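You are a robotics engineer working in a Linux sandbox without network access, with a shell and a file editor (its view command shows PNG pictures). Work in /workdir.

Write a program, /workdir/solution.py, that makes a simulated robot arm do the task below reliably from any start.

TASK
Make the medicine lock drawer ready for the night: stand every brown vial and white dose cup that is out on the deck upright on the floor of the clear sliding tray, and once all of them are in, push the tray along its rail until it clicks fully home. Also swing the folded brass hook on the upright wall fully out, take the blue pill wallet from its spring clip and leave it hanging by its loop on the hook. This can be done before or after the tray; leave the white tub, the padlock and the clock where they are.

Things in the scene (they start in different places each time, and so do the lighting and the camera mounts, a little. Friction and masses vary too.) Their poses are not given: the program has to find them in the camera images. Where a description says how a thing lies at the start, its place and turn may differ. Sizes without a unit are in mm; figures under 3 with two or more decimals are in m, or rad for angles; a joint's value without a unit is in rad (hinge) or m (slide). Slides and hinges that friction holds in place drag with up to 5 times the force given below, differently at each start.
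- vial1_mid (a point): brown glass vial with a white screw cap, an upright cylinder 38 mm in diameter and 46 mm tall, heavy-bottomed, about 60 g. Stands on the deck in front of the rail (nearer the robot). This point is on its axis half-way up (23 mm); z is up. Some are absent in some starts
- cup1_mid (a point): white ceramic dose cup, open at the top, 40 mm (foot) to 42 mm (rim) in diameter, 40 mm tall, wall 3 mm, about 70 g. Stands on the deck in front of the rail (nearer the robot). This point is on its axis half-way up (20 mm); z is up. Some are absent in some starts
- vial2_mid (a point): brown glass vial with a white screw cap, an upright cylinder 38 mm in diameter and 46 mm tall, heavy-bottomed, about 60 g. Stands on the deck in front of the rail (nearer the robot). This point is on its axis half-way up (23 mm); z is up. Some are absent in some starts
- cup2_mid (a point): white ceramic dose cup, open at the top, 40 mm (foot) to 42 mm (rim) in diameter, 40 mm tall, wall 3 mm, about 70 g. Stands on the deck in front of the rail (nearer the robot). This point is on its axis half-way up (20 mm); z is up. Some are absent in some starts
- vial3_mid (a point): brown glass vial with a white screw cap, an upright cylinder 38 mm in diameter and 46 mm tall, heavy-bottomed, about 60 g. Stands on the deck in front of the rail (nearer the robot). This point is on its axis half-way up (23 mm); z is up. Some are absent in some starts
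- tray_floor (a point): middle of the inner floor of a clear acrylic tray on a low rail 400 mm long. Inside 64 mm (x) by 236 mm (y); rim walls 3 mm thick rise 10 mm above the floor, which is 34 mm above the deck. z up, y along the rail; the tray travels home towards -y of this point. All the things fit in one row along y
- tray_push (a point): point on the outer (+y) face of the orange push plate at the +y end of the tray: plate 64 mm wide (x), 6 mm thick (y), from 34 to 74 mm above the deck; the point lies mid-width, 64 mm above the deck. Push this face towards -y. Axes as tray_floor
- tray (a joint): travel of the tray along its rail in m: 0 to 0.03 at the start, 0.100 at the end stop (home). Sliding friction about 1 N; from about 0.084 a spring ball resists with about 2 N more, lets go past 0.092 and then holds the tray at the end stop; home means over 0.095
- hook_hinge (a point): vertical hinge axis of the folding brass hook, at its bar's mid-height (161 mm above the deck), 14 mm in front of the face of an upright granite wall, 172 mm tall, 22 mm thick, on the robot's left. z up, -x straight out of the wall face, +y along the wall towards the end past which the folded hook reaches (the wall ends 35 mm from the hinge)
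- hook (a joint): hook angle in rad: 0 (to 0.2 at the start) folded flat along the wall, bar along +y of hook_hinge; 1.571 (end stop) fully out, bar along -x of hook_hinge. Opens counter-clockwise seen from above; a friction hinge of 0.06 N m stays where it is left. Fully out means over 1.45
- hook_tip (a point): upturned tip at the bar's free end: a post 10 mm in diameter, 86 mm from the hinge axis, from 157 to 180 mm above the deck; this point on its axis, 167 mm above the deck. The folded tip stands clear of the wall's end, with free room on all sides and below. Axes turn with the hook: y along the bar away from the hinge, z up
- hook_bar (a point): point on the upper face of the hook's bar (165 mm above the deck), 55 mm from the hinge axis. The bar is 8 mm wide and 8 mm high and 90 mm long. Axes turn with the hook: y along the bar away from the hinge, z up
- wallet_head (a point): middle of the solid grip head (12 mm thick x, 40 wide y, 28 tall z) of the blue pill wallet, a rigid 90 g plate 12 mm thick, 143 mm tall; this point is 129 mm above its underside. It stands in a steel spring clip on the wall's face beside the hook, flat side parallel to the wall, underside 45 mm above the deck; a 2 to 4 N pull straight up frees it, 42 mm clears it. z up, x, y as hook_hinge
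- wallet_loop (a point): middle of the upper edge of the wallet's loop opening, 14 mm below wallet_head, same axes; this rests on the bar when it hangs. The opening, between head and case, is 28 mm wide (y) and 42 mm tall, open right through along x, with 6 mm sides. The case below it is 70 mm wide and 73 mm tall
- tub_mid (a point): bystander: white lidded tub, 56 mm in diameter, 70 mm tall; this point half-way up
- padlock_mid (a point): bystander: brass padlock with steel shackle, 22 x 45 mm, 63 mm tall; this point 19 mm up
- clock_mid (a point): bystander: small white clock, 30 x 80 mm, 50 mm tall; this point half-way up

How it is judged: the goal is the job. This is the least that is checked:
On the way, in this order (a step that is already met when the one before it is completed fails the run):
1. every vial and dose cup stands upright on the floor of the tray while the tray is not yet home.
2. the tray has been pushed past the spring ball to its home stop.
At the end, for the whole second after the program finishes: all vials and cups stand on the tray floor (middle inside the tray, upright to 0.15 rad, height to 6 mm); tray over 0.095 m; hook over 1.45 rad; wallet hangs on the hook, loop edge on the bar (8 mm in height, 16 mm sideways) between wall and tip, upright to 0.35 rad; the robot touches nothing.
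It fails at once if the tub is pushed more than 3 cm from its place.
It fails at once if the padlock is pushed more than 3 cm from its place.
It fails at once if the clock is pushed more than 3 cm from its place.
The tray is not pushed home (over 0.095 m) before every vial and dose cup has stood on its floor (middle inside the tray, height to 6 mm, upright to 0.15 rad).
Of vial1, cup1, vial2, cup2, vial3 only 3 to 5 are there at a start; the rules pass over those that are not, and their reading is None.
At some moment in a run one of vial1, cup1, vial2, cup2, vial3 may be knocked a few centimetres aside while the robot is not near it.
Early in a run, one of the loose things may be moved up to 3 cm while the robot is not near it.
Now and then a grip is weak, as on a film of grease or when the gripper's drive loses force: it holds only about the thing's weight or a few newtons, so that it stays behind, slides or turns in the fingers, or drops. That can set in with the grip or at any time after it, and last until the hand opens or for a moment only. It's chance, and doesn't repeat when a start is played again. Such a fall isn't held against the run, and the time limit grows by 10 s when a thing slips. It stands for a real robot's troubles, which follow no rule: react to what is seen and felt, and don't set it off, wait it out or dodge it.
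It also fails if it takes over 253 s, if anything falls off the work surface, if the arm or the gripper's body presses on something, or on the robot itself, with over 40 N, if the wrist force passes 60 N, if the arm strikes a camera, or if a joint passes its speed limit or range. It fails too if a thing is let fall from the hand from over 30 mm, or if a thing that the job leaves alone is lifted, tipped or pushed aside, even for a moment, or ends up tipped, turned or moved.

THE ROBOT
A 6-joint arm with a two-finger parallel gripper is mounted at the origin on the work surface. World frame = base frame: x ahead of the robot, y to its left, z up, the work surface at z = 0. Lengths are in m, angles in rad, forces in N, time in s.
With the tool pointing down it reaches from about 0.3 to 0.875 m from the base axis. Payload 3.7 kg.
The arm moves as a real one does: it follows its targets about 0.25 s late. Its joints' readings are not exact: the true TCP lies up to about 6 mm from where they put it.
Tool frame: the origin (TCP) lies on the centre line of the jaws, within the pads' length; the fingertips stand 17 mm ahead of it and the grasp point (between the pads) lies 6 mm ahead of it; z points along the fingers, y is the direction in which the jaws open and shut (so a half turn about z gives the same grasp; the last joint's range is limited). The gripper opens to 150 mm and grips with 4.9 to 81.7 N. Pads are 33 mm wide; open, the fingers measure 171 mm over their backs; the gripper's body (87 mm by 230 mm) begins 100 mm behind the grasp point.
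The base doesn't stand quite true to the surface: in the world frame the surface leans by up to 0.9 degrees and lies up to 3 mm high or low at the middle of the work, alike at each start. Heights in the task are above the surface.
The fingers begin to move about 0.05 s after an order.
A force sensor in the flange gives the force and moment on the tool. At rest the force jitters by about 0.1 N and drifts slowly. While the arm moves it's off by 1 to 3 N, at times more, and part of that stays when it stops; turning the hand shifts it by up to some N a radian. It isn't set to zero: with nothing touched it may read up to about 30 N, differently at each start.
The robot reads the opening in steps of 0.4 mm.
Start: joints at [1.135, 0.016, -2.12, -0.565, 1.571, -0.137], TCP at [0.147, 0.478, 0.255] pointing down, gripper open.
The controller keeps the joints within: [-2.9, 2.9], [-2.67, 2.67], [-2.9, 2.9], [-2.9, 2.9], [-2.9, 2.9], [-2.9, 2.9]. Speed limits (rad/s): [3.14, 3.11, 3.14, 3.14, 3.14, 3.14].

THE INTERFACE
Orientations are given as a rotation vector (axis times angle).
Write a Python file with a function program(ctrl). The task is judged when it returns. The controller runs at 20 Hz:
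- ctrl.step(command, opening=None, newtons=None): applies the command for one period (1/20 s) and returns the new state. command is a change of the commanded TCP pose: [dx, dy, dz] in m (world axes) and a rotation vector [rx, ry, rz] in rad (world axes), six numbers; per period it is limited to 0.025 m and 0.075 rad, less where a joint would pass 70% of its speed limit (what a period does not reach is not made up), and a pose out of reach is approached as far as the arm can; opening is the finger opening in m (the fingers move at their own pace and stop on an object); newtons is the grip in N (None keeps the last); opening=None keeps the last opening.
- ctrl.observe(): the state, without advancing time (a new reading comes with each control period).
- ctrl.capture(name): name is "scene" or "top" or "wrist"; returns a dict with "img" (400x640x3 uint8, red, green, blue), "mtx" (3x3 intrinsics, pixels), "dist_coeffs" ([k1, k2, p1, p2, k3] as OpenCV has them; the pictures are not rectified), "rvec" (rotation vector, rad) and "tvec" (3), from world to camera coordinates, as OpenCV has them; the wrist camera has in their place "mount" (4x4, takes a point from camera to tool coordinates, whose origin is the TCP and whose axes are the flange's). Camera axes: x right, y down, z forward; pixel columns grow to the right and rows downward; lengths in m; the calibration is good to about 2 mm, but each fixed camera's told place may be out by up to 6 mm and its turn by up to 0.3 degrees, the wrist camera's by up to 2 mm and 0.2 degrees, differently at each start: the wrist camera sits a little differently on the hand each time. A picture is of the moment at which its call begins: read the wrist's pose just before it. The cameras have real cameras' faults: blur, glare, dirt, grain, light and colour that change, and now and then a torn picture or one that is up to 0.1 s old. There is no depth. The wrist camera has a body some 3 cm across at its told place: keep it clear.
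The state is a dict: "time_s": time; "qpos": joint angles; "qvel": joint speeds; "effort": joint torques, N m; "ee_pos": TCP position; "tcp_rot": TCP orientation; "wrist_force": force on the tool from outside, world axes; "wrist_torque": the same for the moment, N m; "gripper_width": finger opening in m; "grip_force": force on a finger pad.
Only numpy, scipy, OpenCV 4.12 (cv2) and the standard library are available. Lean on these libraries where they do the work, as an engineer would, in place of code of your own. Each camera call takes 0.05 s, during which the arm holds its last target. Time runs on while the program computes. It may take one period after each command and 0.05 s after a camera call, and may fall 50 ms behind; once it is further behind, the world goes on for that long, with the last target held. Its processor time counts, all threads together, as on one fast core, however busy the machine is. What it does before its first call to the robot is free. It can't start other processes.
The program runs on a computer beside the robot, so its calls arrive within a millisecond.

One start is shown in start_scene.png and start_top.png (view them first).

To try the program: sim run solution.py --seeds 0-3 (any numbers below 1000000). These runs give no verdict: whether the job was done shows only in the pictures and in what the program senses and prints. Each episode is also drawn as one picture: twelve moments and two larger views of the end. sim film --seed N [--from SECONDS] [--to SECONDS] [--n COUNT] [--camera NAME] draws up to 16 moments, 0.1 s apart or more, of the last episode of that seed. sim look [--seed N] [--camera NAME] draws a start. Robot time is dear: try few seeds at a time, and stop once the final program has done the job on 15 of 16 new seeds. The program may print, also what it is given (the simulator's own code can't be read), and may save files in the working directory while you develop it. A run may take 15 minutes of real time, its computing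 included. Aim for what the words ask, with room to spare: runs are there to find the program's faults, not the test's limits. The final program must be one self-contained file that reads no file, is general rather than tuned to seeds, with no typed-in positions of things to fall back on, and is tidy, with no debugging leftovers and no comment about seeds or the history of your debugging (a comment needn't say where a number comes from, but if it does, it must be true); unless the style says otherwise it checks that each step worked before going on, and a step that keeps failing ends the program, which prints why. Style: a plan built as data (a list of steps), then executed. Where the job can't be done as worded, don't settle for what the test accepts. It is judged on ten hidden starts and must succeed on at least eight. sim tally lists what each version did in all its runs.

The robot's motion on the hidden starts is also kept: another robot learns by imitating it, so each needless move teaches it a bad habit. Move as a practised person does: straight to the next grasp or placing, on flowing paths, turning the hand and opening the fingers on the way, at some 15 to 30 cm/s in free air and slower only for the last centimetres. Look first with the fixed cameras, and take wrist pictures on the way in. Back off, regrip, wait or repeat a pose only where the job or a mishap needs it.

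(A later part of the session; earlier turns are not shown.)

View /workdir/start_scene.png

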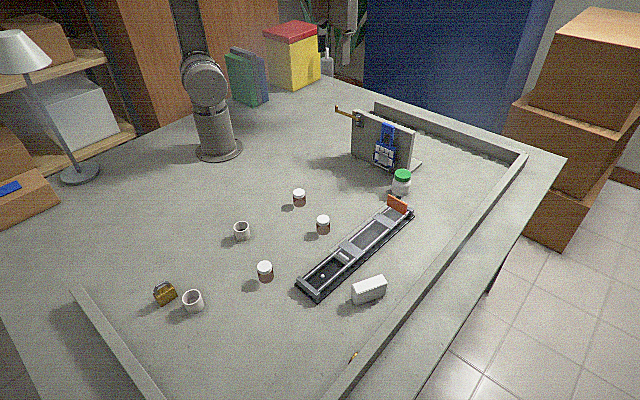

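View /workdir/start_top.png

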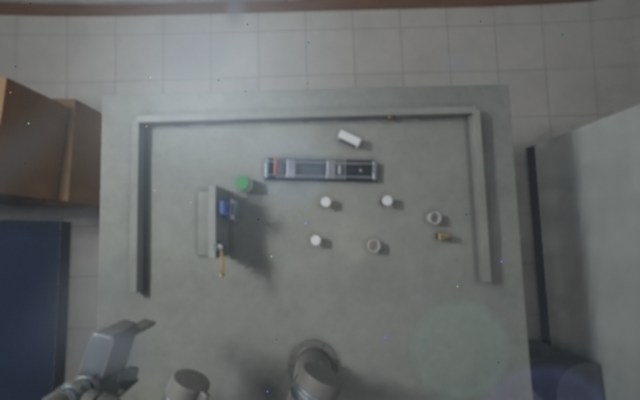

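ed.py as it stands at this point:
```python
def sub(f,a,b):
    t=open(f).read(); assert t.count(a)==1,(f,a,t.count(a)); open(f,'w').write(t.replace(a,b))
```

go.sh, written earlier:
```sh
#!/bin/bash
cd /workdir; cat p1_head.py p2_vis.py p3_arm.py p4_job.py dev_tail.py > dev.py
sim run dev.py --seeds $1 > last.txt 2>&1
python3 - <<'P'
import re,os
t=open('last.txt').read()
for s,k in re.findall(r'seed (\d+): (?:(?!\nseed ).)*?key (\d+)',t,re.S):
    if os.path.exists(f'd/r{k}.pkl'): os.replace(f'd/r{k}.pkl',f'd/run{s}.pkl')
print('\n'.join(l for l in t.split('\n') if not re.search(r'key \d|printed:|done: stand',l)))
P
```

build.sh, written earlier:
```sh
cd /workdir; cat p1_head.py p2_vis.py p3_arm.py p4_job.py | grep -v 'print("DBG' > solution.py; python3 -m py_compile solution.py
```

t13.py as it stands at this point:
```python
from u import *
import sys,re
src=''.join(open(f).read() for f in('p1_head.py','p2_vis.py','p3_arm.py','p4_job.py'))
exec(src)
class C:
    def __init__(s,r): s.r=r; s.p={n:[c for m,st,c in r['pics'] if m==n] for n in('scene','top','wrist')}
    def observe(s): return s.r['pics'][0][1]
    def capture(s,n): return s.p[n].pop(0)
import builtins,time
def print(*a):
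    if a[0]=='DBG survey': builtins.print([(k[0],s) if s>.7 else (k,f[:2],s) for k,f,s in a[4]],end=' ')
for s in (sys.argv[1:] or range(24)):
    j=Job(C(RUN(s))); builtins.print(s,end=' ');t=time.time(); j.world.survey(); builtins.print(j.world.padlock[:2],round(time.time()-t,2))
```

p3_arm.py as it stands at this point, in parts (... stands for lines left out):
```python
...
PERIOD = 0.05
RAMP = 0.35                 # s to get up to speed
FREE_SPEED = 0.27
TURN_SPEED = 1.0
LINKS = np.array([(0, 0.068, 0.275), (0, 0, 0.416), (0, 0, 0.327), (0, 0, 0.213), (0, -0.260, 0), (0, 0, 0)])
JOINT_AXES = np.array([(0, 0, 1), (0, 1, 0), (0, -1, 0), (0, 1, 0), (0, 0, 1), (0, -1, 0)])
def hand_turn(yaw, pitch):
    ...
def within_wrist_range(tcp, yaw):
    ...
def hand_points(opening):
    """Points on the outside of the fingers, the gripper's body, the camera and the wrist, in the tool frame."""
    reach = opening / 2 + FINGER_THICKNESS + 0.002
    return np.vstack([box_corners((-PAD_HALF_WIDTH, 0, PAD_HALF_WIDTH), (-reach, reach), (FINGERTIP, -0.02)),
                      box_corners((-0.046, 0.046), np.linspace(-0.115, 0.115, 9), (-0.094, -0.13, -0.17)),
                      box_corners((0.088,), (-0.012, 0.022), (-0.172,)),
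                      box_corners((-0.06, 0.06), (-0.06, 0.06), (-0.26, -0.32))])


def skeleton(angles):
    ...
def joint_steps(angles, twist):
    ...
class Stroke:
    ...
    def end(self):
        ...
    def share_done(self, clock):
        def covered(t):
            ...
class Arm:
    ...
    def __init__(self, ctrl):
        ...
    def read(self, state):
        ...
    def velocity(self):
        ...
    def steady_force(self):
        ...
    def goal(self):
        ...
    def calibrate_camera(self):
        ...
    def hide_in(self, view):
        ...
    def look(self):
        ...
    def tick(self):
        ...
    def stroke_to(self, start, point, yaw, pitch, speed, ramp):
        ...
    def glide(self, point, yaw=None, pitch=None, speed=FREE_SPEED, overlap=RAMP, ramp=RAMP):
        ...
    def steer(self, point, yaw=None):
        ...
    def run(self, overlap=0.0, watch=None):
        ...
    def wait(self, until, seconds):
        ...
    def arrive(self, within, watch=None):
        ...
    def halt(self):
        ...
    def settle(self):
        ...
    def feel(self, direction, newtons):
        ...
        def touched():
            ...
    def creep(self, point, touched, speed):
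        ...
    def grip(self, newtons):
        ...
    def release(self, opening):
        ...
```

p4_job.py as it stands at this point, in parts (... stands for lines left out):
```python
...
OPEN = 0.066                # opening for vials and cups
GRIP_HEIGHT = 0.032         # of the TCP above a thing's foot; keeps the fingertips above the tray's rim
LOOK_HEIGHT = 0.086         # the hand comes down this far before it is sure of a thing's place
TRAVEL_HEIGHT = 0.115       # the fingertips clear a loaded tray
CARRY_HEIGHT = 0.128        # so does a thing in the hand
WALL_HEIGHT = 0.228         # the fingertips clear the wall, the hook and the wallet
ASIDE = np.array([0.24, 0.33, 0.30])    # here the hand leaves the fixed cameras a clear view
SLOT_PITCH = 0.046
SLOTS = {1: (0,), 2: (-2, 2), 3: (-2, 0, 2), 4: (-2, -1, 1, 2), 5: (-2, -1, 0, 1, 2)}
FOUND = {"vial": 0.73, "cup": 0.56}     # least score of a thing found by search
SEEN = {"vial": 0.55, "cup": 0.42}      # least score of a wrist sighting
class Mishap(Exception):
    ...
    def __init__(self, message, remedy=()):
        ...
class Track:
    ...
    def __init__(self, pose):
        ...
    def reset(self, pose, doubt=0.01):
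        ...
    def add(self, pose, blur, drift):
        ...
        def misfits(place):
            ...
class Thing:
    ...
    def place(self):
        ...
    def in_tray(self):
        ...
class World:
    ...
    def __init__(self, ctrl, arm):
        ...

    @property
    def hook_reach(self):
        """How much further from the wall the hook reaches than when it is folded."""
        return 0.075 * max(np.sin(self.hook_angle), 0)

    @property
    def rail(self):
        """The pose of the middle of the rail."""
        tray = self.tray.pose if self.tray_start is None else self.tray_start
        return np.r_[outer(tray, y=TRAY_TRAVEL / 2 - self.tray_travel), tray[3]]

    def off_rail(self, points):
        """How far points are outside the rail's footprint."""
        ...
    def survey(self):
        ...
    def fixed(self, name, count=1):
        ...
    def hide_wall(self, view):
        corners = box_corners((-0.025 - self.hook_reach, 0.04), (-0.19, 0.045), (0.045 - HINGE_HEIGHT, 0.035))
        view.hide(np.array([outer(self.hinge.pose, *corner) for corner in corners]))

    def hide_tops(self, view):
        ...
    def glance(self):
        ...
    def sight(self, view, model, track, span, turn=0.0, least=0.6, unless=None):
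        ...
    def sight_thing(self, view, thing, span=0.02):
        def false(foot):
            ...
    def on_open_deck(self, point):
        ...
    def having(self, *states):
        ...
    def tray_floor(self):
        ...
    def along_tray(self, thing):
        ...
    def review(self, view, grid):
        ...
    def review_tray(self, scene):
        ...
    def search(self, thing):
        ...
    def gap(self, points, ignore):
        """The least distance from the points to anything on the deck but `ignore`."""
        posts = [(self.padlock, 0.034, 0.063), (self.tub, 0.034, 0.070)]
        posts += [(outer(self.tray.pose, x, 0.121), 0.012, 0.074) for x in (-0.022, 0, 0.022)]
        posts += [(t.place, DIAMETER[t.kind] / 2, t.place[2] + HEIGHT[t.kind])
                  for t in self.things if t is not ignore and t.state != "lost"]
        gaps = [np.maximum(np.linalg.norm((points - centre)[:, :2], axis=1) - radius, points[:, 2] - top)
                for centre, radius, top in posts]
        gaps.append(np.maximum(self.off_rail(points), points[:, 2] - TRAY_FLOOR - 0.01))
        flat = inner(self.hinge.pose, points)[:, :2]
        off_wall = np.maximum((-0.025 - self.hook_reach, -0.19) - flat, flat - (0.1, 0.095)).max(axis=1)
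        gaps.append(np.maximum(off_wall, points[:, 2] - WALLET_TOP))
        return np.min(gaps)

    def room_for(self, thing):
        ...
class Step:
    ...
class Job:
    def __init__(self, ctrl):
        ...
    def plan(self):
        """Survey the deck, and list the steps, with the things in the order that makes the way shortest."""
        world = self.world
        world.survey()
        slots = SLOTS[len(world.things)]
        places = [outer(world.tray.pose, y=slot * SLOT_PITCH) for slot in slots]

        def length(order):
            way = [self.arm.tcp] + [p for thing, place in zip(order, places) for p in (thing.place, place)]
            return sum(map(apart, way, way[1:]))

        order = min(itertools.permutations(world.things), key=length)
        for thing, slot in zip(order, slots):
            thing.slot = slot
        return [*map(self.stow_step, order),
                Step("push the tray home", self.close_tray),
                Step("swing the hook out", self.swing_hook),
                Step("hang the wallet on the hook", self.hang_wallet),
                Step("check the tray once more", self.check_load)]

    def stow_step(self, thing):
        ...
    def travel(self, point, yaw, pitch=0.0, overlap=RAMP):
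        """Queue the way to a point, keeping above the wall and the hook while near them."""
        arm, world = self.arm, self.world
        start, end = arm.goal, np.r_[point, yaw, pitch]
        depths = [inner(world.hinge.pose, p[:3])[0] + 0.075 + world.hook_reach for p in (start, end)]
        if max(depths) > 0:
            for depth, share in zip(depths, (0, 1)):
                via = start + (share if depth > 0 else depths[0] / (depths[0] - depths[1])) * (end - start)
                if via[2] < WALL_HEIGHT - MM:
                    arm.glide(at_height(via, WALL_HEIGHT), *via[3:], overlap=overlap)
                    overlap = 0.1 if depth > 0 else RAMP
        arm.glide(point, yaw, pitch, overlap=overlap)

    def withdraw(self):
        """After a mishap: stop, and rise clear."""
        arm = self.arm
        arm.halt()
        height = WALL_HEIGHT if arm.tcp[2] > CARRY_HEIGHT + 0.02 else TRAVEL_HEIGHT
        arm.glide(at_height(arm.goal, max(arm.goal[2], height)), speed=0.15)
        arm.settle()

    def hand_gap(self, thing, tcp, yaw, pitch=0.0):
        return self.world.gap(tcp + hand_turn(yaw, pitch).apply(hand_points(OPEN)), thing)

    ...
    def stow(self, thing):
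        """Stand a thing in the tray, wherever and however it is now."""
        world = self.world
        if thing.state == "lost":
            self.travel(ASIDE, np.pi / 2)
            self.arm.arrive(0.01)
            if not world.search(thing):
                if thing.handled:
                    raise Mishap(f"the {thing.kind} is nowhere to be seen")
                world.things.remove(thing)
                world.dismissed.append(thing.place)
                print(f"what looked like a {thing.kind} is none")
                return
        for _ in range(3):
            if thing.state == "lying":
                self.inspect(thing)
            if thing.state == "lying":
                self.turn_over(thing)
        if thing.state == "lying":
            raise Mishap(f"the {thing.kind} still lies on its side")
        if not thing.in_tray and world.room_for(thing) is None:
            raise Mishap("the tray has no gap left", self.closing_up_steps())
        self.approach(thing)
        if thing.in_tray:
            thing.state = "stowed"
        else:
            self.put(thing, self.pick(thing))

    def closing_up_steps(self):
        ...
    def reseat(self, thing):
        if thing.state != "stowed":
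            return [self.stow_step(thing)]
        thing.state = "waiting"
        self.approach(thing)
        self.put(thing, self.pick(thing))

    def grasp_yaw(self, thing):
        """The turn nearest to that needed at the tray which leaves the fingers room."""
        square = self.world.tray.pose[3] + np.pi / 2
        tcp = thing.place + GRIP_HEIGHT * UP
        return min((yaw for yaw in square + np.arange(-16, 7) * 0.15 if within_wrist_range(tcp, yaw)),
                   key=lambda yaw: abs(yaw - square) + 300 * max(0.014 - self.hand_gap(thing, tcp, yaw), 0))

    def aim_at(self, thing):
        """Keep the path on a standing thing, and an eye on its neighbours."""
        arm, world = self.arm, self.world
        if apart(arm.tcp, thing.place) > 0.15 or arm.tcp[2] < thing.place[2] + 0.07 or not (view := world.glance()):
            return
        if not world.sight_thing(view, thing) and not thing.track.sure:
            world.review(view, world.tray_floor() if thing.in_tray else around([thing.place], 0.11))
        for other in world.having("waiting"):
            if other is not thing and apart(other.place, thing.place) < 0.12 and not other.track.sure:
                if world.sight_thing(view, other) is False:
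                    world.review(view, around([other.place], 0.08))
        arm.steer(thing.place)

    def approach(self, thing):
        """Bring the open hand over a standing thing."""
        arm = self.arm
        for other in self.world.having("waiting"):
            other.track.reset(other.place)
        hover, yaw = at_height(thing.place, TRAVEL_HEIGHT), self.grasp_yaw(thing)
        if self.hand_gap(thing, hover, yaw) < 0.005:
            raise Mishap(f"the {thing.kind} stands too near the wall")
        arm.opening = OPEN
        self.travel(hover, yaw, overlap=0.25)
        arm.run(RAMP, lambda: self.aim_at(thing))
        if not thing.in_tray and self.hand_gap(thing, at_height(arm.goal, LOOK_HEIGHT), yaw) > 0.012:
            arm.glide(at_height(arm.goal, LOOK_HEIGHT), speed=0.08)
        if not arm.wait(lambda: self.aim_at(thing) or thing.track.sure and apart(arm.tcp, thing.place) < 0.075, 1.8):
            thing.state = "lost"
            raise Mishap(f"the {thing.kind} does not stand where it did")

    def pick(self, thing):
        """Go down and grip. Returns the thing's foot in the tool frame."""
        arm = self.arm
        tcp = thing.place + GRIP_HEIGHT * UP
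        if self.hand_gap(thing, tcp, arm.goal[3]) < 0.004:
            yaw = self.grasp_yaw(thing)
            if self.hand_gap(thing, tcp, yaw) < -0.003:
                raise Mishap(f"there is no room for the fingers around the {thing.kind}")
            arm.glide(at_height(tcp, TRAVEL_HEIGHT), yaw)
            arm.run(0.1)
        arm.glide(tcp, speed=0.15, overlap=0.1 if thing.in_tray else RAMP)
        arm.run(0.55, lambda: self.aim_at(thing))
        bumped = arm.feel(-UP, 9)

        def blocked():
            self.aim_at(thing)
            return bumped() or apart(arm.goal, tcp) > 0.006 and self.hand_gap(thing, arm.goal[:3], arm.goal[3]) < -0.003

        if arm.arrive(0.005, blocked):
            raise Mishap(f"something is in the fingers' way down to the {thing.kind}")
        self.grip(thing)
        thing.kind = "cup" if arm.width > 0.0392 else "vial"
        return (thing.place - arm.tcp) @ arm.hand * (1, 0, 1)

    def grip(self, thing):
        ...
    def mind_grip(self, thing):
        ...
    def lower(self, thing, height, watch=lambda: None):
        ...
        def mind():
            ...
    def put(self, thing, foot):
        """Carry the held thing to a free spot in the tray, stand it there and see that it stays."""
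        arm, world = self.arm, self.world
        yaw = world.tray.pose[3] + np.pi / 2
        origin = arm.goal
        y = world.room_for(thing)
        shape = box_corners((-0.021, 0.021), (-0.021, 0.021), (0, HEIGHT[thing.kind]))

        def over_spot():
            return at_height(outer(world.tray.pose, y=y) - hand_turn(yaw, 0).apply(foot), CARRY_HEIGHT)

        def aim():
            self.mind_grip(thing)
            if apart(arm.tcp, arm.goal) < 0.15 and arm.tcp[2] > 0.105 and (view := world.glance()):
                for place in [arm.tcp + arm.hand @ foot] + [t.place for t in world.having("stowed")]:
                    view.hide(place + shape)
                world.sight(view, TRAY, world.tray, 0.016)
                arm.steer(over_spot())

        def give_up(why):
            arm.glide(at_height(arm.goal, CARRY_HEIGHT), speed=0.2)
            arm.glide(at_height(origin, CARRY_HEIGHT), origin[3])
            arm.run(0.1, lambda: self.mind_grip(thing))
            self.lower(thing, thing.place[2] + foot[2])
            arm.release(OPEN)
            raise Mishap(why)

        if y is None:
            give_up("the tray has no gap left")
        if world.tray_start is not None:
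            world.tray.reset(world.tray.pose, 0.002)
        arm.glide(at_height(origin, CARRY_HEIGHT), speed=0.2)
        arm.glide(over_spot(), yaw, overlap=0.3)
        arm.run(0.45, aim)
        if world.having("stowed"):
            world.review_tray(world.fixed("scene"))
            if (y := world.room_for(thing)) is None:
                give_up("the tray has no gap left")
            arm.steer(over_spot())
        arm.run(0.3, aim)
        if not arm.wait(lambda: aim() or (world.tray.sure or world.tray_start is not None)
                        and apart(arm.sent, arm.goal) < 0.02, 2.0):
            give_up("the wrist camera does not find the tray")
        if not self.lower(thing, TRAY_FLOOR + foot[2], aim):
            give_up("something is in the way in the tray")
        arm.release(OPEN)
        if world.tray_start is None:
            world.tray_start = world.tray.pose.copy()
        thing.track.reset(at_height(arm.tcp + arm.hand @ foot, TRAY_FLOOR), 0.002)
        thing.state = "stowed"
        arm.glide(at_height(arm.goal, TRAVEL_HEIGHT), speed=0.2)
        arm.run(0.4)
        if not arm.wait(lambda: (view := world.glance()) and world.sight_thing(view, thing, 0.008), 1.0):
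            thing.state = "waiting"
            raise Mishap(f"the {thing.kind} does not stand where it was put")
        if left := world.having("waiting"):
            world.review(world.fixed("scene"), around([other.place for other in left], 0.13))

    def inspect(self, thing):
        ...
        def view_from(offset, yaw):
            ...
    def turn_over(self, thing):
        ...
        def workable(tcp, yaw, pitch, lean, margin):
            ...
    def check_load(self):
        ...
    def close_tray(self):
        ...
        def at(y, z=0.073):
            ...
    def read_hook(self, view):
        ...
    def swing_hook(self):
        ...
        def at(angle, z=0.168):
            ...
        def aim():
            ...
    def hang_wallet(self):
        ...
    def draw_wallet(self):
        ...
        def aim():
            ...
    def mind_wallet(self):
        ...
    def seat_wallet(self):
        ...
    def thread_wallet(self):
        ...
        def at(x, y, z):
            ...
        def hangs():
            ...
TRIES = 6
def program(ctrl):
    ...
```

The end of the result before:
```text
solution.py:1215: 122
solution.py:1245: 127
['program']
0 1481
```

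```bash
cd /workdir; sed -n '1215p;1245p' solution.py; grep -n bystanders solution.py
```

```text
            mouths = [view_from((0.06, 0.18 * np.sin(yaw - end[3])), yaw).fit(LYING_MOUTH, end, (0.004, 0.004, 0, 0.1))[1]
        choices = sorted(((spot, turn) for spot in spots if 0.4 < apart(spot, BASE) < 0.62 for turn in np.arange(-8, 9) * 0.3),
```

```bash
cd /workdir; python3 - <<'E'
from ed import sub
sub('p4_job.py','''            mouths = [view_from((0.06, 0.18 * np.sin(yaw - end[3])), yaw).fit(LYING_MOUTH, end, (0.004, 0.004, 0, 0.1))[1]
                      for end in ends]
''','''            views = [view_from((0.06, 0.18 * np.sin(yaw - end[3])), yaw) for end in ends]
            mouths = [view.fit(LYING_MOUTH, end, (0.004, 0.004, 0, 0.1))[1] for view, end in zip(views, ends)]
''')
sub('p4_job.py','''        choices = sorted(((spot, turn) for spot in spots if 0.4 < apart(spot, BASE) < 0.62 for turn in np.arange(-8, 9) * 0.3),
''','''        choices = sorted(itertools.product([s for s in spots if 0.4 < apart(s, BASE) < 0.62], np.arange(-8, 9) * 0.3),
''')
E
bash build.sh; awk 'length>120' solution.py; cat > ends.py <<'E'
import cv2,glob,os,sys,numpy as np
ims=[]
for s in sys.argv[1:]:
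    im=cv2.imread(max(glob.glob(f'pics/film_*_{s}.png'),key=os.path.getmtime))
    a=cv2.resize(im[40:225,30:290],None,fx=1.5,fy=1.5); b=cv2.resize(im[490:675,930:1190],None,fx=1.5,fy=1.5); h=a.shape[0]
    c=im[775:775+h,720:1100]; d=im[780:780+h,190:390]
    t=np.hstack([b,c,d]); cv2.putText(t,s,(5,25),0,.8,(0,0,255),2); ims.append(t)
while len(ims)%2: ims.append(ims[0]*0)
cv2.imwrite('v/a.png',np.vstack([np.hstack(ims[i:i+2]) for i in range(0,len(ims),2)]))
E
sim run solution.py --seeds 100-107 > fin1.txt 2>&1; grep -v "done: \|drawn\|printed" fin1.txt; python3 ends.py $(seq 100 107)
```

View /workdir/v/a.png

```text
seed 100: ran (45.44 s, 0.64 s of it while the program computed)
  peaks (forces smoothed over 0.04 s; joint_speed as a share of its limit): {'wrist_N': 13.75, 'joint_speed': 0.42}
    a vial in the tray has moved by 14 mm
    The tray is loaded and home, and the wallet hangs on the hook.
seed 101: ran (48.67 s, 0.27 s of it while the program computed)
  peaks (forces smoothed over 0.04 s; joint_speed as a share of its limit): {'wrist_N': 17.71, 'joint_speed': 0.44}
    a cup in the tray has moved by 11 mm
    The tray is loaded and home, and the wallet hangs on the hook.
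seed 102: ran (12.47 s, 0.42 s of it while the program computed)
  peaks (forces smoothed over 0.04 s; joint_speed as a share of its limit): {'wrist_N': 2.92, 'joint_speed': 0.27}
      3.0 s  failed to stand a cup in the tray: there is no room for the fingers around the cup
      4.6 s  failed to stand a cup in the tray: there is no room for the fingers around the cup
      6.1 s  failed to stand a cup in the tray: there is no room for the fingers around the cup
      7.6 s  failed to stand a cup in the tray: there is no room for the fingers around the cup
      9.0 s  failed to stand a cup in the tray: there is no room for the fingers around the cup
     10.5 s  failed to stand a cup in the tray: there is no room for the fingers around the cup
    Giving up: could not stand a cup in the tray in 6 tries; there is no room for the fingers around the cup.
seed 103: ran (52.38 s, 0.68 s of it while the program computed)
  peaks (forces smoothed over 0.04 s; joint_speed as a share of its limit): {'wrist_N': 19.34, 'joint_speed': 0.4}
    a cup in the tray has moved by 9 mm
    a cup in the tray has moved by 13 mm
    The tray is loaded and home, and the wallet hangs on the hook.
seed 104: ran (37.03 s, 0.47 s of it while the program computed)
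  peaks (forces smoothed over 0.04 s; joint_speed as a share of its limit): {'wrist_N': 13.13, 'joint_speed': 0.45}
    a cup in the tray has moved by 8 mm
    The tray is loaded and home, and the wallet hangs on the hook.
seed 105: ran (36.16 s, 0.31 s of it while the program computed)
  peaks (forces smoothed over 0.04 s; joint_speed as a share of its limit): {'wrist_N': 15.73, 'joint_speed': 0.44}
    a cup in the tray has moved by 15 mm
    The tray is loaded and home, and the wallet hangs on the hook.
seed 106: ran (48.03 s, 0.53 s of it while the program computed)
  peaks (forces smoothed over 0.04 s; joint_speed as a share of its limit): {'wrist_N': 21.95, 'joint_speed': 0.46}
    a cup in the tray has moved by 12 mm
    The tray is loaded and home, and the wallet hangs on the hook.
seed 107: ran (38.73 s, 0.57 s of it while the program computed)
  peaks (forces smoothed over 0.04 s; joint_speed as a share of its limit): {'wrist_N': 18.27, 'joint_speed': 0.41}
    The tray is loaded and home, and the wallet hangs on the hook.
8 run
```

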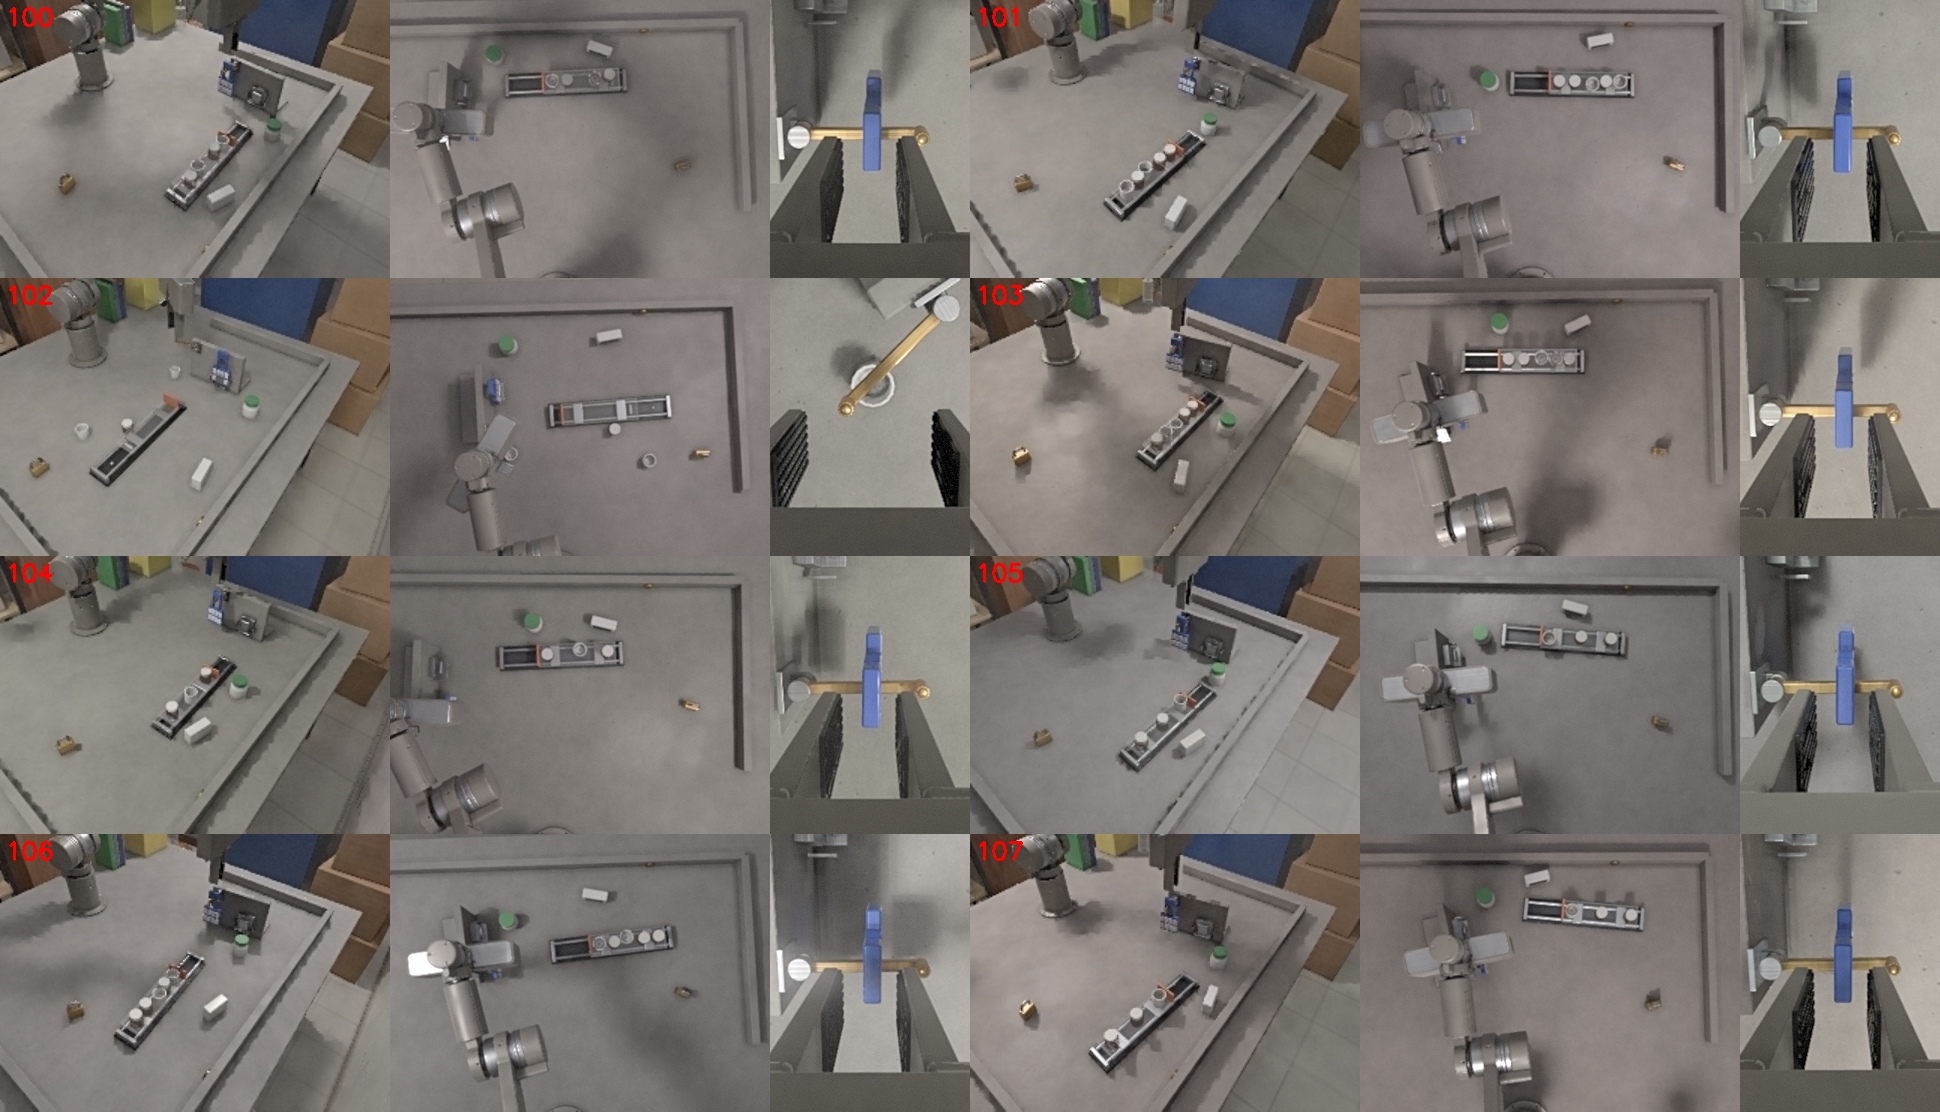

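```bash
cd /workdir; ./go.sh 102 >/dev/null; cat > t18.py <<'E'
exec(open('t13.py').read().split('for s in (sys')[0])
def print(*a): pass
for s in [102]+list(range(34)):
    r=RUN(s); j=Job(C(r)); w=j.world; w.survey()
    t=max(w.things,key=lambda t:inner(w.hinge.pose,t.place)[0])
    builtins.print(s,w.hinge.pose,t.place[:2],inner(w.hinge.pose,t.place)[:2], [tuple(x.place[:2].round(2)) for x in w.things] if 0 else '', 'xr',np.array([x.place for x in w.things]).min(0)[:2],np.array([x.place for x in w.things]).max(0)[:2])
r=RUN(102); save('a',grid([near(r,0,'scene',(240,60,2)),near(r,0,'top',(60,60,2)),near(r,3),near(r,0,'scene')],2))
E
python3 t18.py
```

View /workdir/v/a.png

```text
102 [0.4759 0.1773 0.161  1.6437] [0.394 0.14 ] [-0.0312  0.0844]  xr [ 0.364 -0.302] [0.438 0.14 ]
0 [0.4579 0.3077 0.161  1.5069] [0.524 0.16 ] [-0.1432 -0.0754]  xr [ 0.448 -0.306] [0.544 0.16 ]
1 [0.4394 0.2985 0.161  1.8646] [0.508 0.078] [-0.2309 -0.0018]  xr [ 0.378 -0.284] [0.56  0.078]
2 [0.4751 0.3027 0.161  1.5081] [0.45 0.08] [-0.2239  0.0111]  xr [ 0.434 -0.228] [0.58 0.08]
3 [0.4807 0.2777 0.161  1.7182] [0.562 0.02 ] [-0.2668 -0.0425]  xr [ 0.414 -0.372] [0.562 0.02 ]
4 [0.391  0.3519 0.161  1.5432] [ 0.518 -0.032] [-0.3802 -0.1376]  xr [ 0.4   -0.306] [ 0.522 -0.032]
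5 [0.4239 0.3253 0.161  1.5792] [0.484 0.142] [-0.1837 -0.0585]  xr [ 0.484 -0.156] [0.512 0.142]
6 [0.479  0.1936 0.161  1.664 ] [0.486 0.086] [-0.1078  0.003 ]  xr [ 0.42  -0.216] [0.584 0.086]
7 [0.5116 0.3139 0.161  1.5986] [ 0.488 -0.038] [-0.3511  0.0334]  xr [ 0.428 -0.362] [ 0.496 -0.038]
8 [0.5004 0.2265 0.161  1.798 ] [ 0.482 -0.008] [-0.2244  0.0708]  xr [ 0.426 -0.318] [ 0.482 -0.008]
9 [0.5257 0.2652 0.161  1.7897] [0.466 0.08 ] [-0.1678  0.0985]  xr [ 0.466 -0.272] [0.496 0.08 ]
10 [0.5118 0.1955 0.161  1.5394] [ 0.522 -0.016] [-0.211  -0.0168]  xr [ 0.386 -0.326] [ 0.546 -0.016]
11 [0.3816 0.3574 0.161  1.5271] [0.55  0.074] [-0.2758 -0.1807]  xr [ 0.352 -0.246] [0.55  0.074]
12 [0.402  0.383  0.161  1.5356] [ 0.548 -0.044] [-0.4216 -0.1609]  xr [ 0.444 -0.384] [ 0.548 -0.044]
13 [0.446  0.3559 0.161  1.5883] [0.5  0.03] [-0.3268 -0.0483]  xr [ 0.422 -0.316] [0.56 0.03]
14 [0.4203 0.3363 0.161  1.8108] [0.438 0.12 ] [-0.2143  0.0342]  xr [ 0.406 -0.386] [0.54 0.12]
15 [0.4142 0.2757 0.161  1.511 ] [0.436 0.178] [-0.0962 -0.0276]  xr [ 0.382 -0.26 ] [0.44  0.178]
16 [0.4453 0.3065 0.161  1.5766] [0.468 0.028] [-0.2786 -0.0211]  xr [ 0.468 -0.334] [0.57  0.028]
17 [0.4117 0.3235 0.161  1.6533] [ 0.43  -0.014] [-0.3378  0.0096]  xr [ 0.414 -0.352] [ 0.442 -0.014]
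18 [0.5247 0.1725 0.161  1.5266] [0.476 0.104] [-0.0706  0.0457]  xr [ 0.404 -0.232] [0.53  0.104]
19 [0.4879 0.3865 0.161  1.4772] [0.464 0.038] [-0.3493 -0.0087]  xr [ 0.428 -0.094] [0.476 0.038]
20 [0.414  0.3648 0.161  1.7151] [0.552 0.046] [-0.3353 -0.0907]  xr [ 0.382 -0.382] [0.552 0.046]
21 [0.5028 0.282  0.161  1.5524] [0.534 0.17 ] [-0.1115 -0.0332]  xr [ 0.426 -0.326] [0.534 0.17 ]
22 [0.3865 0.3713 0.161  1.7362] [0.508 0.014] [-0.3725 -0.061 ]  xr [ 0.422 -0.254] [0.512 0.014]
23 [0.5007 0.3647 0.161  1.5074] [0.582 0.056] [-0.3029 -0.1007]  xr [ 0.448 -0.418] [0.582 0.056]
24 [0.5182 0.2737 0.161  1.6945] [0.416 0.122] [-0.1379  0.1202]  xr [ 0.396 -0.302] [0.546 0.122]
25 [0.494  0.184  0.161  1.6244] [ 0.43  -0.002] [-0.1823  0.0739]  xr [ 0.34 -0.28] [ 0.528 -0.002]
26 [0.5026 0.2106 0.161  1.7808] [0.446 0.046] [-0.1492  0.0897]  xr [ 0.422 -0.266] [0.544 0.046]
27 [0.4342 0.3049 0.161  1.6103] [0.514 0.134] [-0.1739 -0.073 ]  xr [ 0.47  -0.246] [0.554 0.134]
28 [0.5054 0.2803 0.161  1.5032] [0.474 0.042] [-0.2399  0.0152]  xr [ 0.364 -0.37 ] [0.552 0.042]
29 [0.5149 0.2794 0.161  1.5677] [0.56  0.078] [-0.2013 -0.0458]  xr [ 0.498 -0.166] [0.57  0.078]
30 [0.4497 0.2525 0.161  1.6998] [0.542 0.094] [-0.1691 -0.0712]  xr [ 0.458 -0.09 ] [0.542 0.094]
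31 [0.4302 0.3054 0.161  1.708 ] [0.414 0.09 ] [-0.2111  0.0455]  xr [ 0.414 -0.27 ] [0.566 0.09 ]
32 [0.4571 0.3163 0.161  1.6241] [0.508 0.024] [-0.2946 -0.0353]  xr [ 0.346 -0.322] [0.508 0.024]
33 [0.4661 0.2239 0.161  1.5903] [0.456 0.078] [-0.1457  0.0129]  xr [ 0.378 -0.25 ] [0.462 0.078]
```

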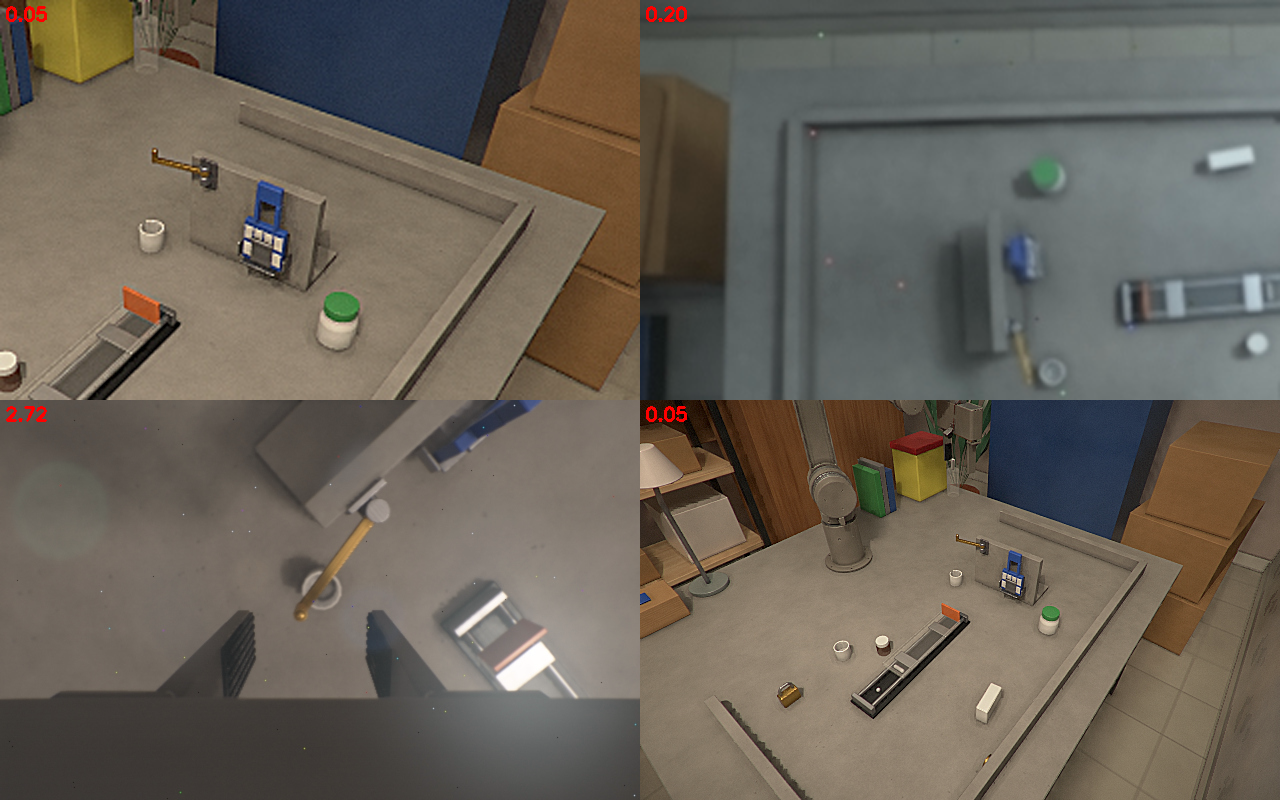

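```bash
cd /workdir; cp p4_job.py p4_bak.py; python3 - <<'E'
from ed import sub
f='p4_job.py'
sub('p3_arm.py','(FINGERTIP, -0.02))','(FINGERTIP, -0.02, -0.057))')
sub(f,'''    @property
    def rail(self):''','''    @property
    def wall_parts(self):
        """Boxes in the hinge's frame, with heights above the deck: the wall, the clip, and the hook with its load."""
        return [((0.014, -0.185, 0), (0.08, 0.035, 0.172)),
                ((-0.025, -0.165, 0), (0.014, -0.075, WALLET_TOP)),
                ((-0.025 - self.hook_reach, -0.04, 0.04 if self.hook_angle else 0.143), (0.02, 0.095, WALLET_TOP))]

    def near_wall(self, point):
        """How far a point is inside the strip along the wall where the hand has to keep high."""
        return inner(self.hinge.pose, point[:3])[0] + 0.075 + self.hook_reach

    @property
    def rail(self):''')
sub(f,'''        corners = box_corners((-0.025 - self.hook_reach, 0.04), (-0.19, 0.045), (0.045 - HINGE_HEIGHT, 0.035))
        view.hide(np.array([outer(self.hinge.pose, *corner) for corner in corners]))
''','''        for low, high in self.wall_parts:
            corners = box_corners(*zip(low, high))
            view.hide(np.array([at_height(outer(self.hinge.pose, x, y), max(z, 0.045)) for x, y, z in corners]))
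''')
sub(f,'''        flat = inner(self.hinge.pose, points)[:, :2]
        off_wall = np.maximum((-0.025 - self.hook_reach, -0.19) - flat, flat - (0.1, 0.095)).max(axis=1)
        gaps.append(np.maximum(off_wall, points[:, 2] - WALLET_TOP))
''','''        by_wall = inner(self.hinge.pose, points) + HINGE_HEIGHT * UP
        gaps += [np.maximum(low - by_wall, by_wall - high).max(axis=1) for low, high in self.wall_parts]
''')
sub(f,'''        def length(order):
            way = [self.arm.tcp] + [p for thing, place in zip(order, places) for p in (thing.place, place)]
            return sum(map(apart, way, way[1:]))

        order = min(itertools.permutations(world.things), key=length)
''','''        cramped = [thing for thing in world.things if self.clearance(thing, *self.best_grasp(thing)) < 0.005]

        def cost(order):
            way = [self.arm.tcp] + [p for thing, place in zip(order, places) for p in (thing.place, place)]
            return -sum(map(order.index, cramped)), sum(map(apart, way, way[1:]))

        order = min(itertools.permutations(world.things), key=cost)
''')
sub(f,'''slots]

        cramped''','''slots]
        cramped''')
sub(f,'"""Survey the deck, and list the steps, with the things in the order that makes the way shortest."""','"""Survey the deck and list the steps: hemmed-in things last, the rest so that the way is shortest."""')
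sub(f,'''        arm, world = self.arm, self.world
        start, end = arm.goal, np.r_[point, yaw, pitch]
        depths = [inner(world.hinge.pose, p[:3])[0] + 0.075 + world.hook_reach for p in (start, end)]
''','''        arm = self.arm
        self.back_out()
        start, end = arm.goal, np.r_[point, yaw, pitch]
        depths = [self.world.near_wall(p) for p in (start, end)]
''')
sub(f,'''    def withdraw(self):''','''    def back_out(self):
        """A hand that leans in under the hook has to leave sideways."""
        arm, world = self.arm, self.world
        if arm.goal[4] > 0.1 and (depth := world.near_wall(arm.goal)) > 0:
            arm.glide(arm.goal[:3] - (depth + MM) * turned(world.hinge.pose[3])[:, 0], overlap=0.25)

    def withdraw(self):''')
t=open(f).read()
a=t.index("    def grasp_yaw(self"); b=t.index("    def aim_at(")
t=t[:a]+'''    @staticmethod
    def station(thing, yaw, pitch, z=None):
        """The TCP's place at height z on its way in to a standing thing; without z, the place where it grips."""
        middle = thing.place[2] + GRIP_HEIGHT
        z = middle + 0.008 * pitch if z is None else z
        return at_height(thing.place - turned(yaw)[:, 0] * (z - middle) * np.tan(pitch), z)

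    def clearance(self, thing, yaw, pitch):
        """The least room that the hand has while it grips a standing thing and lifts it."""
        tcp = self.station(thing, yaw, pitch)
        return self.hand_gap(thing, np.linspace(tcp, at_height(tcp, CARRY_HEIGHT), 3)[:, None], yaw, pitch)

    def best_grasp(self, thing):
        """The yaw and pitch nearest to those needed at the tray that leave the hand room.

        The hand leans only where it must, as beside the wall, and never far towards the base."""
        square = self.world.tray.pose[3] + np.pi / 2
        bearing = np.arctan2(thing.place[1], thing.place[0])
        grasps = [(abs(turn) + 4 * pitch, square + turn, pitch)
                  for turn in np.arange(-16, 7) * 0.15 for pitch in (0.0, 0.45, 0.7)
                  if within_wrist_range(thing.place, square + turn) and pitch * np.cos(square + turn - bearing) < 0.35]
        best = (np.inf,)
        for effort, yaw, pitch in sorted(grasps):
            if effort < best[0]:
                best = min(best, (effort + 300 * max(0.014 - self.clearance(thing, yaw, pitch), 0), yaw, pitch))
        return best[1:]

'''+t[b:]
open(f,'w').write(t)
sub(f,'''        return self.world.gap(tcp + hand_turn(yaw, pitch).apply(hand_points(OPEN)), thing)''','''        return self.world.gap((tcp + hand_turn(yaw, pitch).apply(hand_points(OPEN))).reshape(-1, 3), thing)''')
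sub(f,'''        arm.steer(thing.place)
''','''        arm.steer(self.station(thing, *arm.goal[3:], arm.goal[2]))
''')
sub(f,'''        hover, yaw = at_height(thing.place, TRAVEL_HEIGHT), self.grasp_yaw(thing)
        if self.hand_gap(thing, hover, yaw) < 0.005:
            raise Mishap(f"the {thing.kind} stands too near the wall")
        arm.opening = OPEN
        self.travel(hover, yaw, overlap=0.25)
        arm.run(RAMP, lambda: self.aim_at(thing))
        if not thing.in_tray and self.hand_gap(thing, at_height(arm.goal, LOOK_HEIGHT), yaw) > 0.012:
            arm.glide(at_height(arm.goal, LOOK_HEIGHT), speed=0.08)
        if not arm.wait(lambda: self.aim_at(thing) or thing.track.sure and apart(arm.tcp, thing.place) < 0.075, 1.8):
''','''        grasp = self.best_grasp(thing)
        hover = self.station(thing, *grasp, TRAVEL_HEIGHT)
        if self.hand_gap(thing, hover, *grasp) < 0.005:
            raise Mishap(f"the {thing.kind} stands too near the wall")
        arm.opening = OPEN
        self.travel(hover, *grasp, overlap=0.25)
        arm.run(RAMP, lambda: self.aim_at(thing))
        lower = self.station(thing, *grasp, LOOK_HEIGHT)
        if not thing.in_tray and self.hand_gap(thing, lower, *grasp) > 0.012:
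            arm.glide(lower, speed=0.08)
        if not arm.wait(lambda: self.aim_at(thing) or thing.track.sure and apart(arm.tcp, arm.goal) < 0.075, 1.8):
''')
sub(f,'''        tcp = thing.place + GRIP_HEIGHT * UP
        if self.hand_gap(thing, tcp, arm.goal[3]) < 0.004:
            yaw = self.grasp_yaw(thing)
            if self.hand_gap(thing, tcp, yaw) < -0.003:
                raise Mishap(f"there is no room for the fingers around the {thing.kind}")
            arm.glide(at_height(tcp, TRAVEL_HEIGHT), yaw)
            arm.run(0.1)
''','''        grasp = arm.goal[3:]
        if self.clearance(thing, *grasp) < 0.004:
            grasp = self.best_grasp(thing)
            if self.clearance(thing, *grasp) < -0.003:
                raise Mishap(f"there is no room for the fingers around the {thing.kind}")
            if not np.allclose(grasp, arm.goal[3:], atol=0.05):
                arm.glide(self.station(thing, *grasp, TRAVEL_HEIGHT), *grasp)
                arm.run(0.1)
        tcp = self.station(thing, *arm.goal[3:])
''')
sub(f,'''apart(arm.goal, tcp) > 0.006 and self.hand_gap(thing, arm.goal[:3], arm.goal[3]) < -0.003''','''apart(arm.goal, tcp) > 0.006 and self.clearance(thing, *grasp) < -0.003''')
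sub(f,'''        origin = arm.goal
        y = world.room_for(thing)
''','''        origin = arm.goal
        to_foot = hand_turn(yaw, origin[4]).apply(foot)
        y = world.room_for(thing)
''')
sub(f,'outer(world.tray.pose, y=y) - hand_turn(yaw, 0).apply(foot), CARRY','outer(world.tray.pose, y=y) - to_foot, CARRY')
sub(f,'self.lower(thing, thing.place[2] + foot[2])','self.lower(thing, thing.place[2] - to_foot[2])')
sub(f,'self.lower(thing, TRAY_FLOOR + foot[2], aim)','self.lower(thing, TRAY_FLOOR - to_foot[2], aim)')
sub(f,'''        arm.glide(over_spot(), yaw, overlap=0.3)
''','''        self.back_out()
        arm.glide(over_spot(), yaw, overlap=0.3)
''')
sub(f,'''        thing.state = "stowed"
        arm.glide(at_height(arm.goal, TRAVEL_HEIGHT), speed=0.2)
''','''        thing.state = "stowed"
        arm.glide(self.station(thing, *arm.goal[3:], TRAVEL_HEIGHT), speed=0.2)
''')
E
cat > t19.py <<'E'
exec(open('t13.py').read().split('for s in (sys')[0])
def print(*a): pass
for s in [102]+list(range(34)):
    r=RUN(s); j=Job(C(r)); w=j.world; w.survey(); t0=time.time()
    g=[j.best_grasp(t) for t in w.things]; dt=time.time()-t0
    builtins.print(s,len(g),'%.3f'%dt,['%.2f/%.2f/%.0f'%(y-w.tray.pose[3]-np.pi/2,p,1e3*j.clearance(t,y,p)) for t,(y,p) in zip(w.things,g)])
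E
python3 t19.py
```

```text
102 3 0.025 ['0.00/0.00/15', '0.00/0.00/49', '-0.15/0.70/17']
0 5 0.007 ['0.00/0.00/37', '0.00/0.00/33', '0.00/0.00/32', '0.00/0.00/34', '0.00/0.00/28']
1 5 0.005 ['0.00/0.00/56', '0.00/0.00/32', '0.00/0.00/58', '0.00/0.00/34', '0.00/0.00/52']
2 5 0.006 ['0.00/0.00/48', '0.00/0.00/36', '0.00/0.00/17', '0.00/0.00/38', '0.00/0.00/61']
3 5 0.018 ['0.00/0.00/20', '-0.75/0.00/20', '0.00/0.00/25', '0.00/0.00/27', '-0.60/0.00/15']
4 4 0.007 ['0.00/0.00/63', '-0.30/0.00/16', '0.00/0.00/28', '-0.15/0.00/14']
5 3 0.004 ['0.00/0.00/71', '0.00/0.00/79', '0.00/0.00/59']
6 5 0.018 ['0.00/0.00/52', '0.30/0.00/20', '0.30/0.00/16', '-1.20/0.00/17', '0.00/0.00/73']
7 4 0.014 ['-0.15/0.00/19', '-0.15/0.00/19', '0.00/0.00/51', '0.00/0.00/38']
8 3 0.005 ['0.00/0.00/34', '0.00/0.00/17', '0.00/0.00/17']
9 3 0.005 ['0.00/0.00/77', '0.00/0.00/55', '0.00/0.00/80']
10 4 0.010 ['0.00/0.00/25', '0.00/0.00/80', '0.00/0.00/27', '0.00/0.00/29']
11 3 0.006 ['0.00/0.00/36', '0.00/0.00/86', '0.00/0.00/80']
12 4 0.005 ['0.00/0.00/65', '0.00/0.00/37', '0.00/0.00/37', '0.00/0.00/23']
13 5 0.015 ['0.15/0.00/15', '0.15/0.00/15', '0.15/0.00/16', '0.15/0.00/18', '0.00/0.00/43']
14 4 0.004 ['0.00/0.00/15', '0.00/0.00/80', '0.00/0.00/52', '0.00/0.00/52']
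15 3 0.004 ['0.00/0.00/59', '0.00/0.00/26', '0.00/0.00/16']
16 3 0.004 ['0.00/0.00/31', '0.00/0.00/45', '0.00/0.00/83']
17 4 0.025 ['0.00/0.00/25', '-1.05/0.00/11', '0.00/0.00/24', '-1.05/0.00/13']
18 5 0.049 ['0.00/0.00/34', '0.00/0.45/23', '0.00/0.00/36', '0.00/0.00/64', '-0.90/0.00/15']
19 3 0.007 ['0.00/0.00/38', '0.00/0.00/20', '0.00/0.00/22']
20 3 0.003 ['0.00/0.00/26', '0.00/0.00/52', '0.00/0.00/51']
21 4 0.004 ['0.00/0.00/16', '0.00/0.00/74', '0.00/0.00/16', '0.00/0.00/23']
22 4 0.004 ['0.00/0.00/79', '0.00/0.00/79', '0.00/0.00/25', '0.00/0.00/20']
23 5 0.015 ['0.00/0.00/53', '0.00/0.00/41', '0.00/0.00/24', '0.30/0.00/9', '0.00/0.00/26']
24 3 0.008 ['0.00/0.00/48', '0.00/0.00/26', '0.00/0.00/52']
25 4 0.004 ['0.00/0.00/63', '0.00/0.00/51', '0.00/0.00/53', '0.00/0.00/59']
26 5 0.008 ['0.00/0.00/35', '0.00/0.00/52', '0.00/0.00/36', '0.00/0.00/43', '0.00/0.00/27']
27 3 0.004 ['0.00/0.00/64', '0.00/0.00/56', '0.00/0.00/66']
28 5 0.011 ['0.00/0.00/53', '0.00/0.00/56', '0.00/0.00/28', '0.00/0.00/21', '0.00/0.00/30']
29 3 0.005 ['0.00/0.00/56', '0.00/0.00/63', '0.00/0.00/48']
30 3 0.006 ['0.00/0.00/49', '0.00/0.00/52', '0.00/0.00/51']
31 4 0.022 ['0.00/0.00/63', '0.00/0.00/42', '0.45/0.00/19', '0.30/0.00/15']
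32 5 0.078 ['-0.60/0.00/13', '-0.90/0.00/14', '0.00/0.00/10', '0.00/0.00/44', '-0.90/0.00/14']
33 3 0.004 ['0.00/0.00/23', '0.00/0.00/32', '0.00/0.00/25']
```

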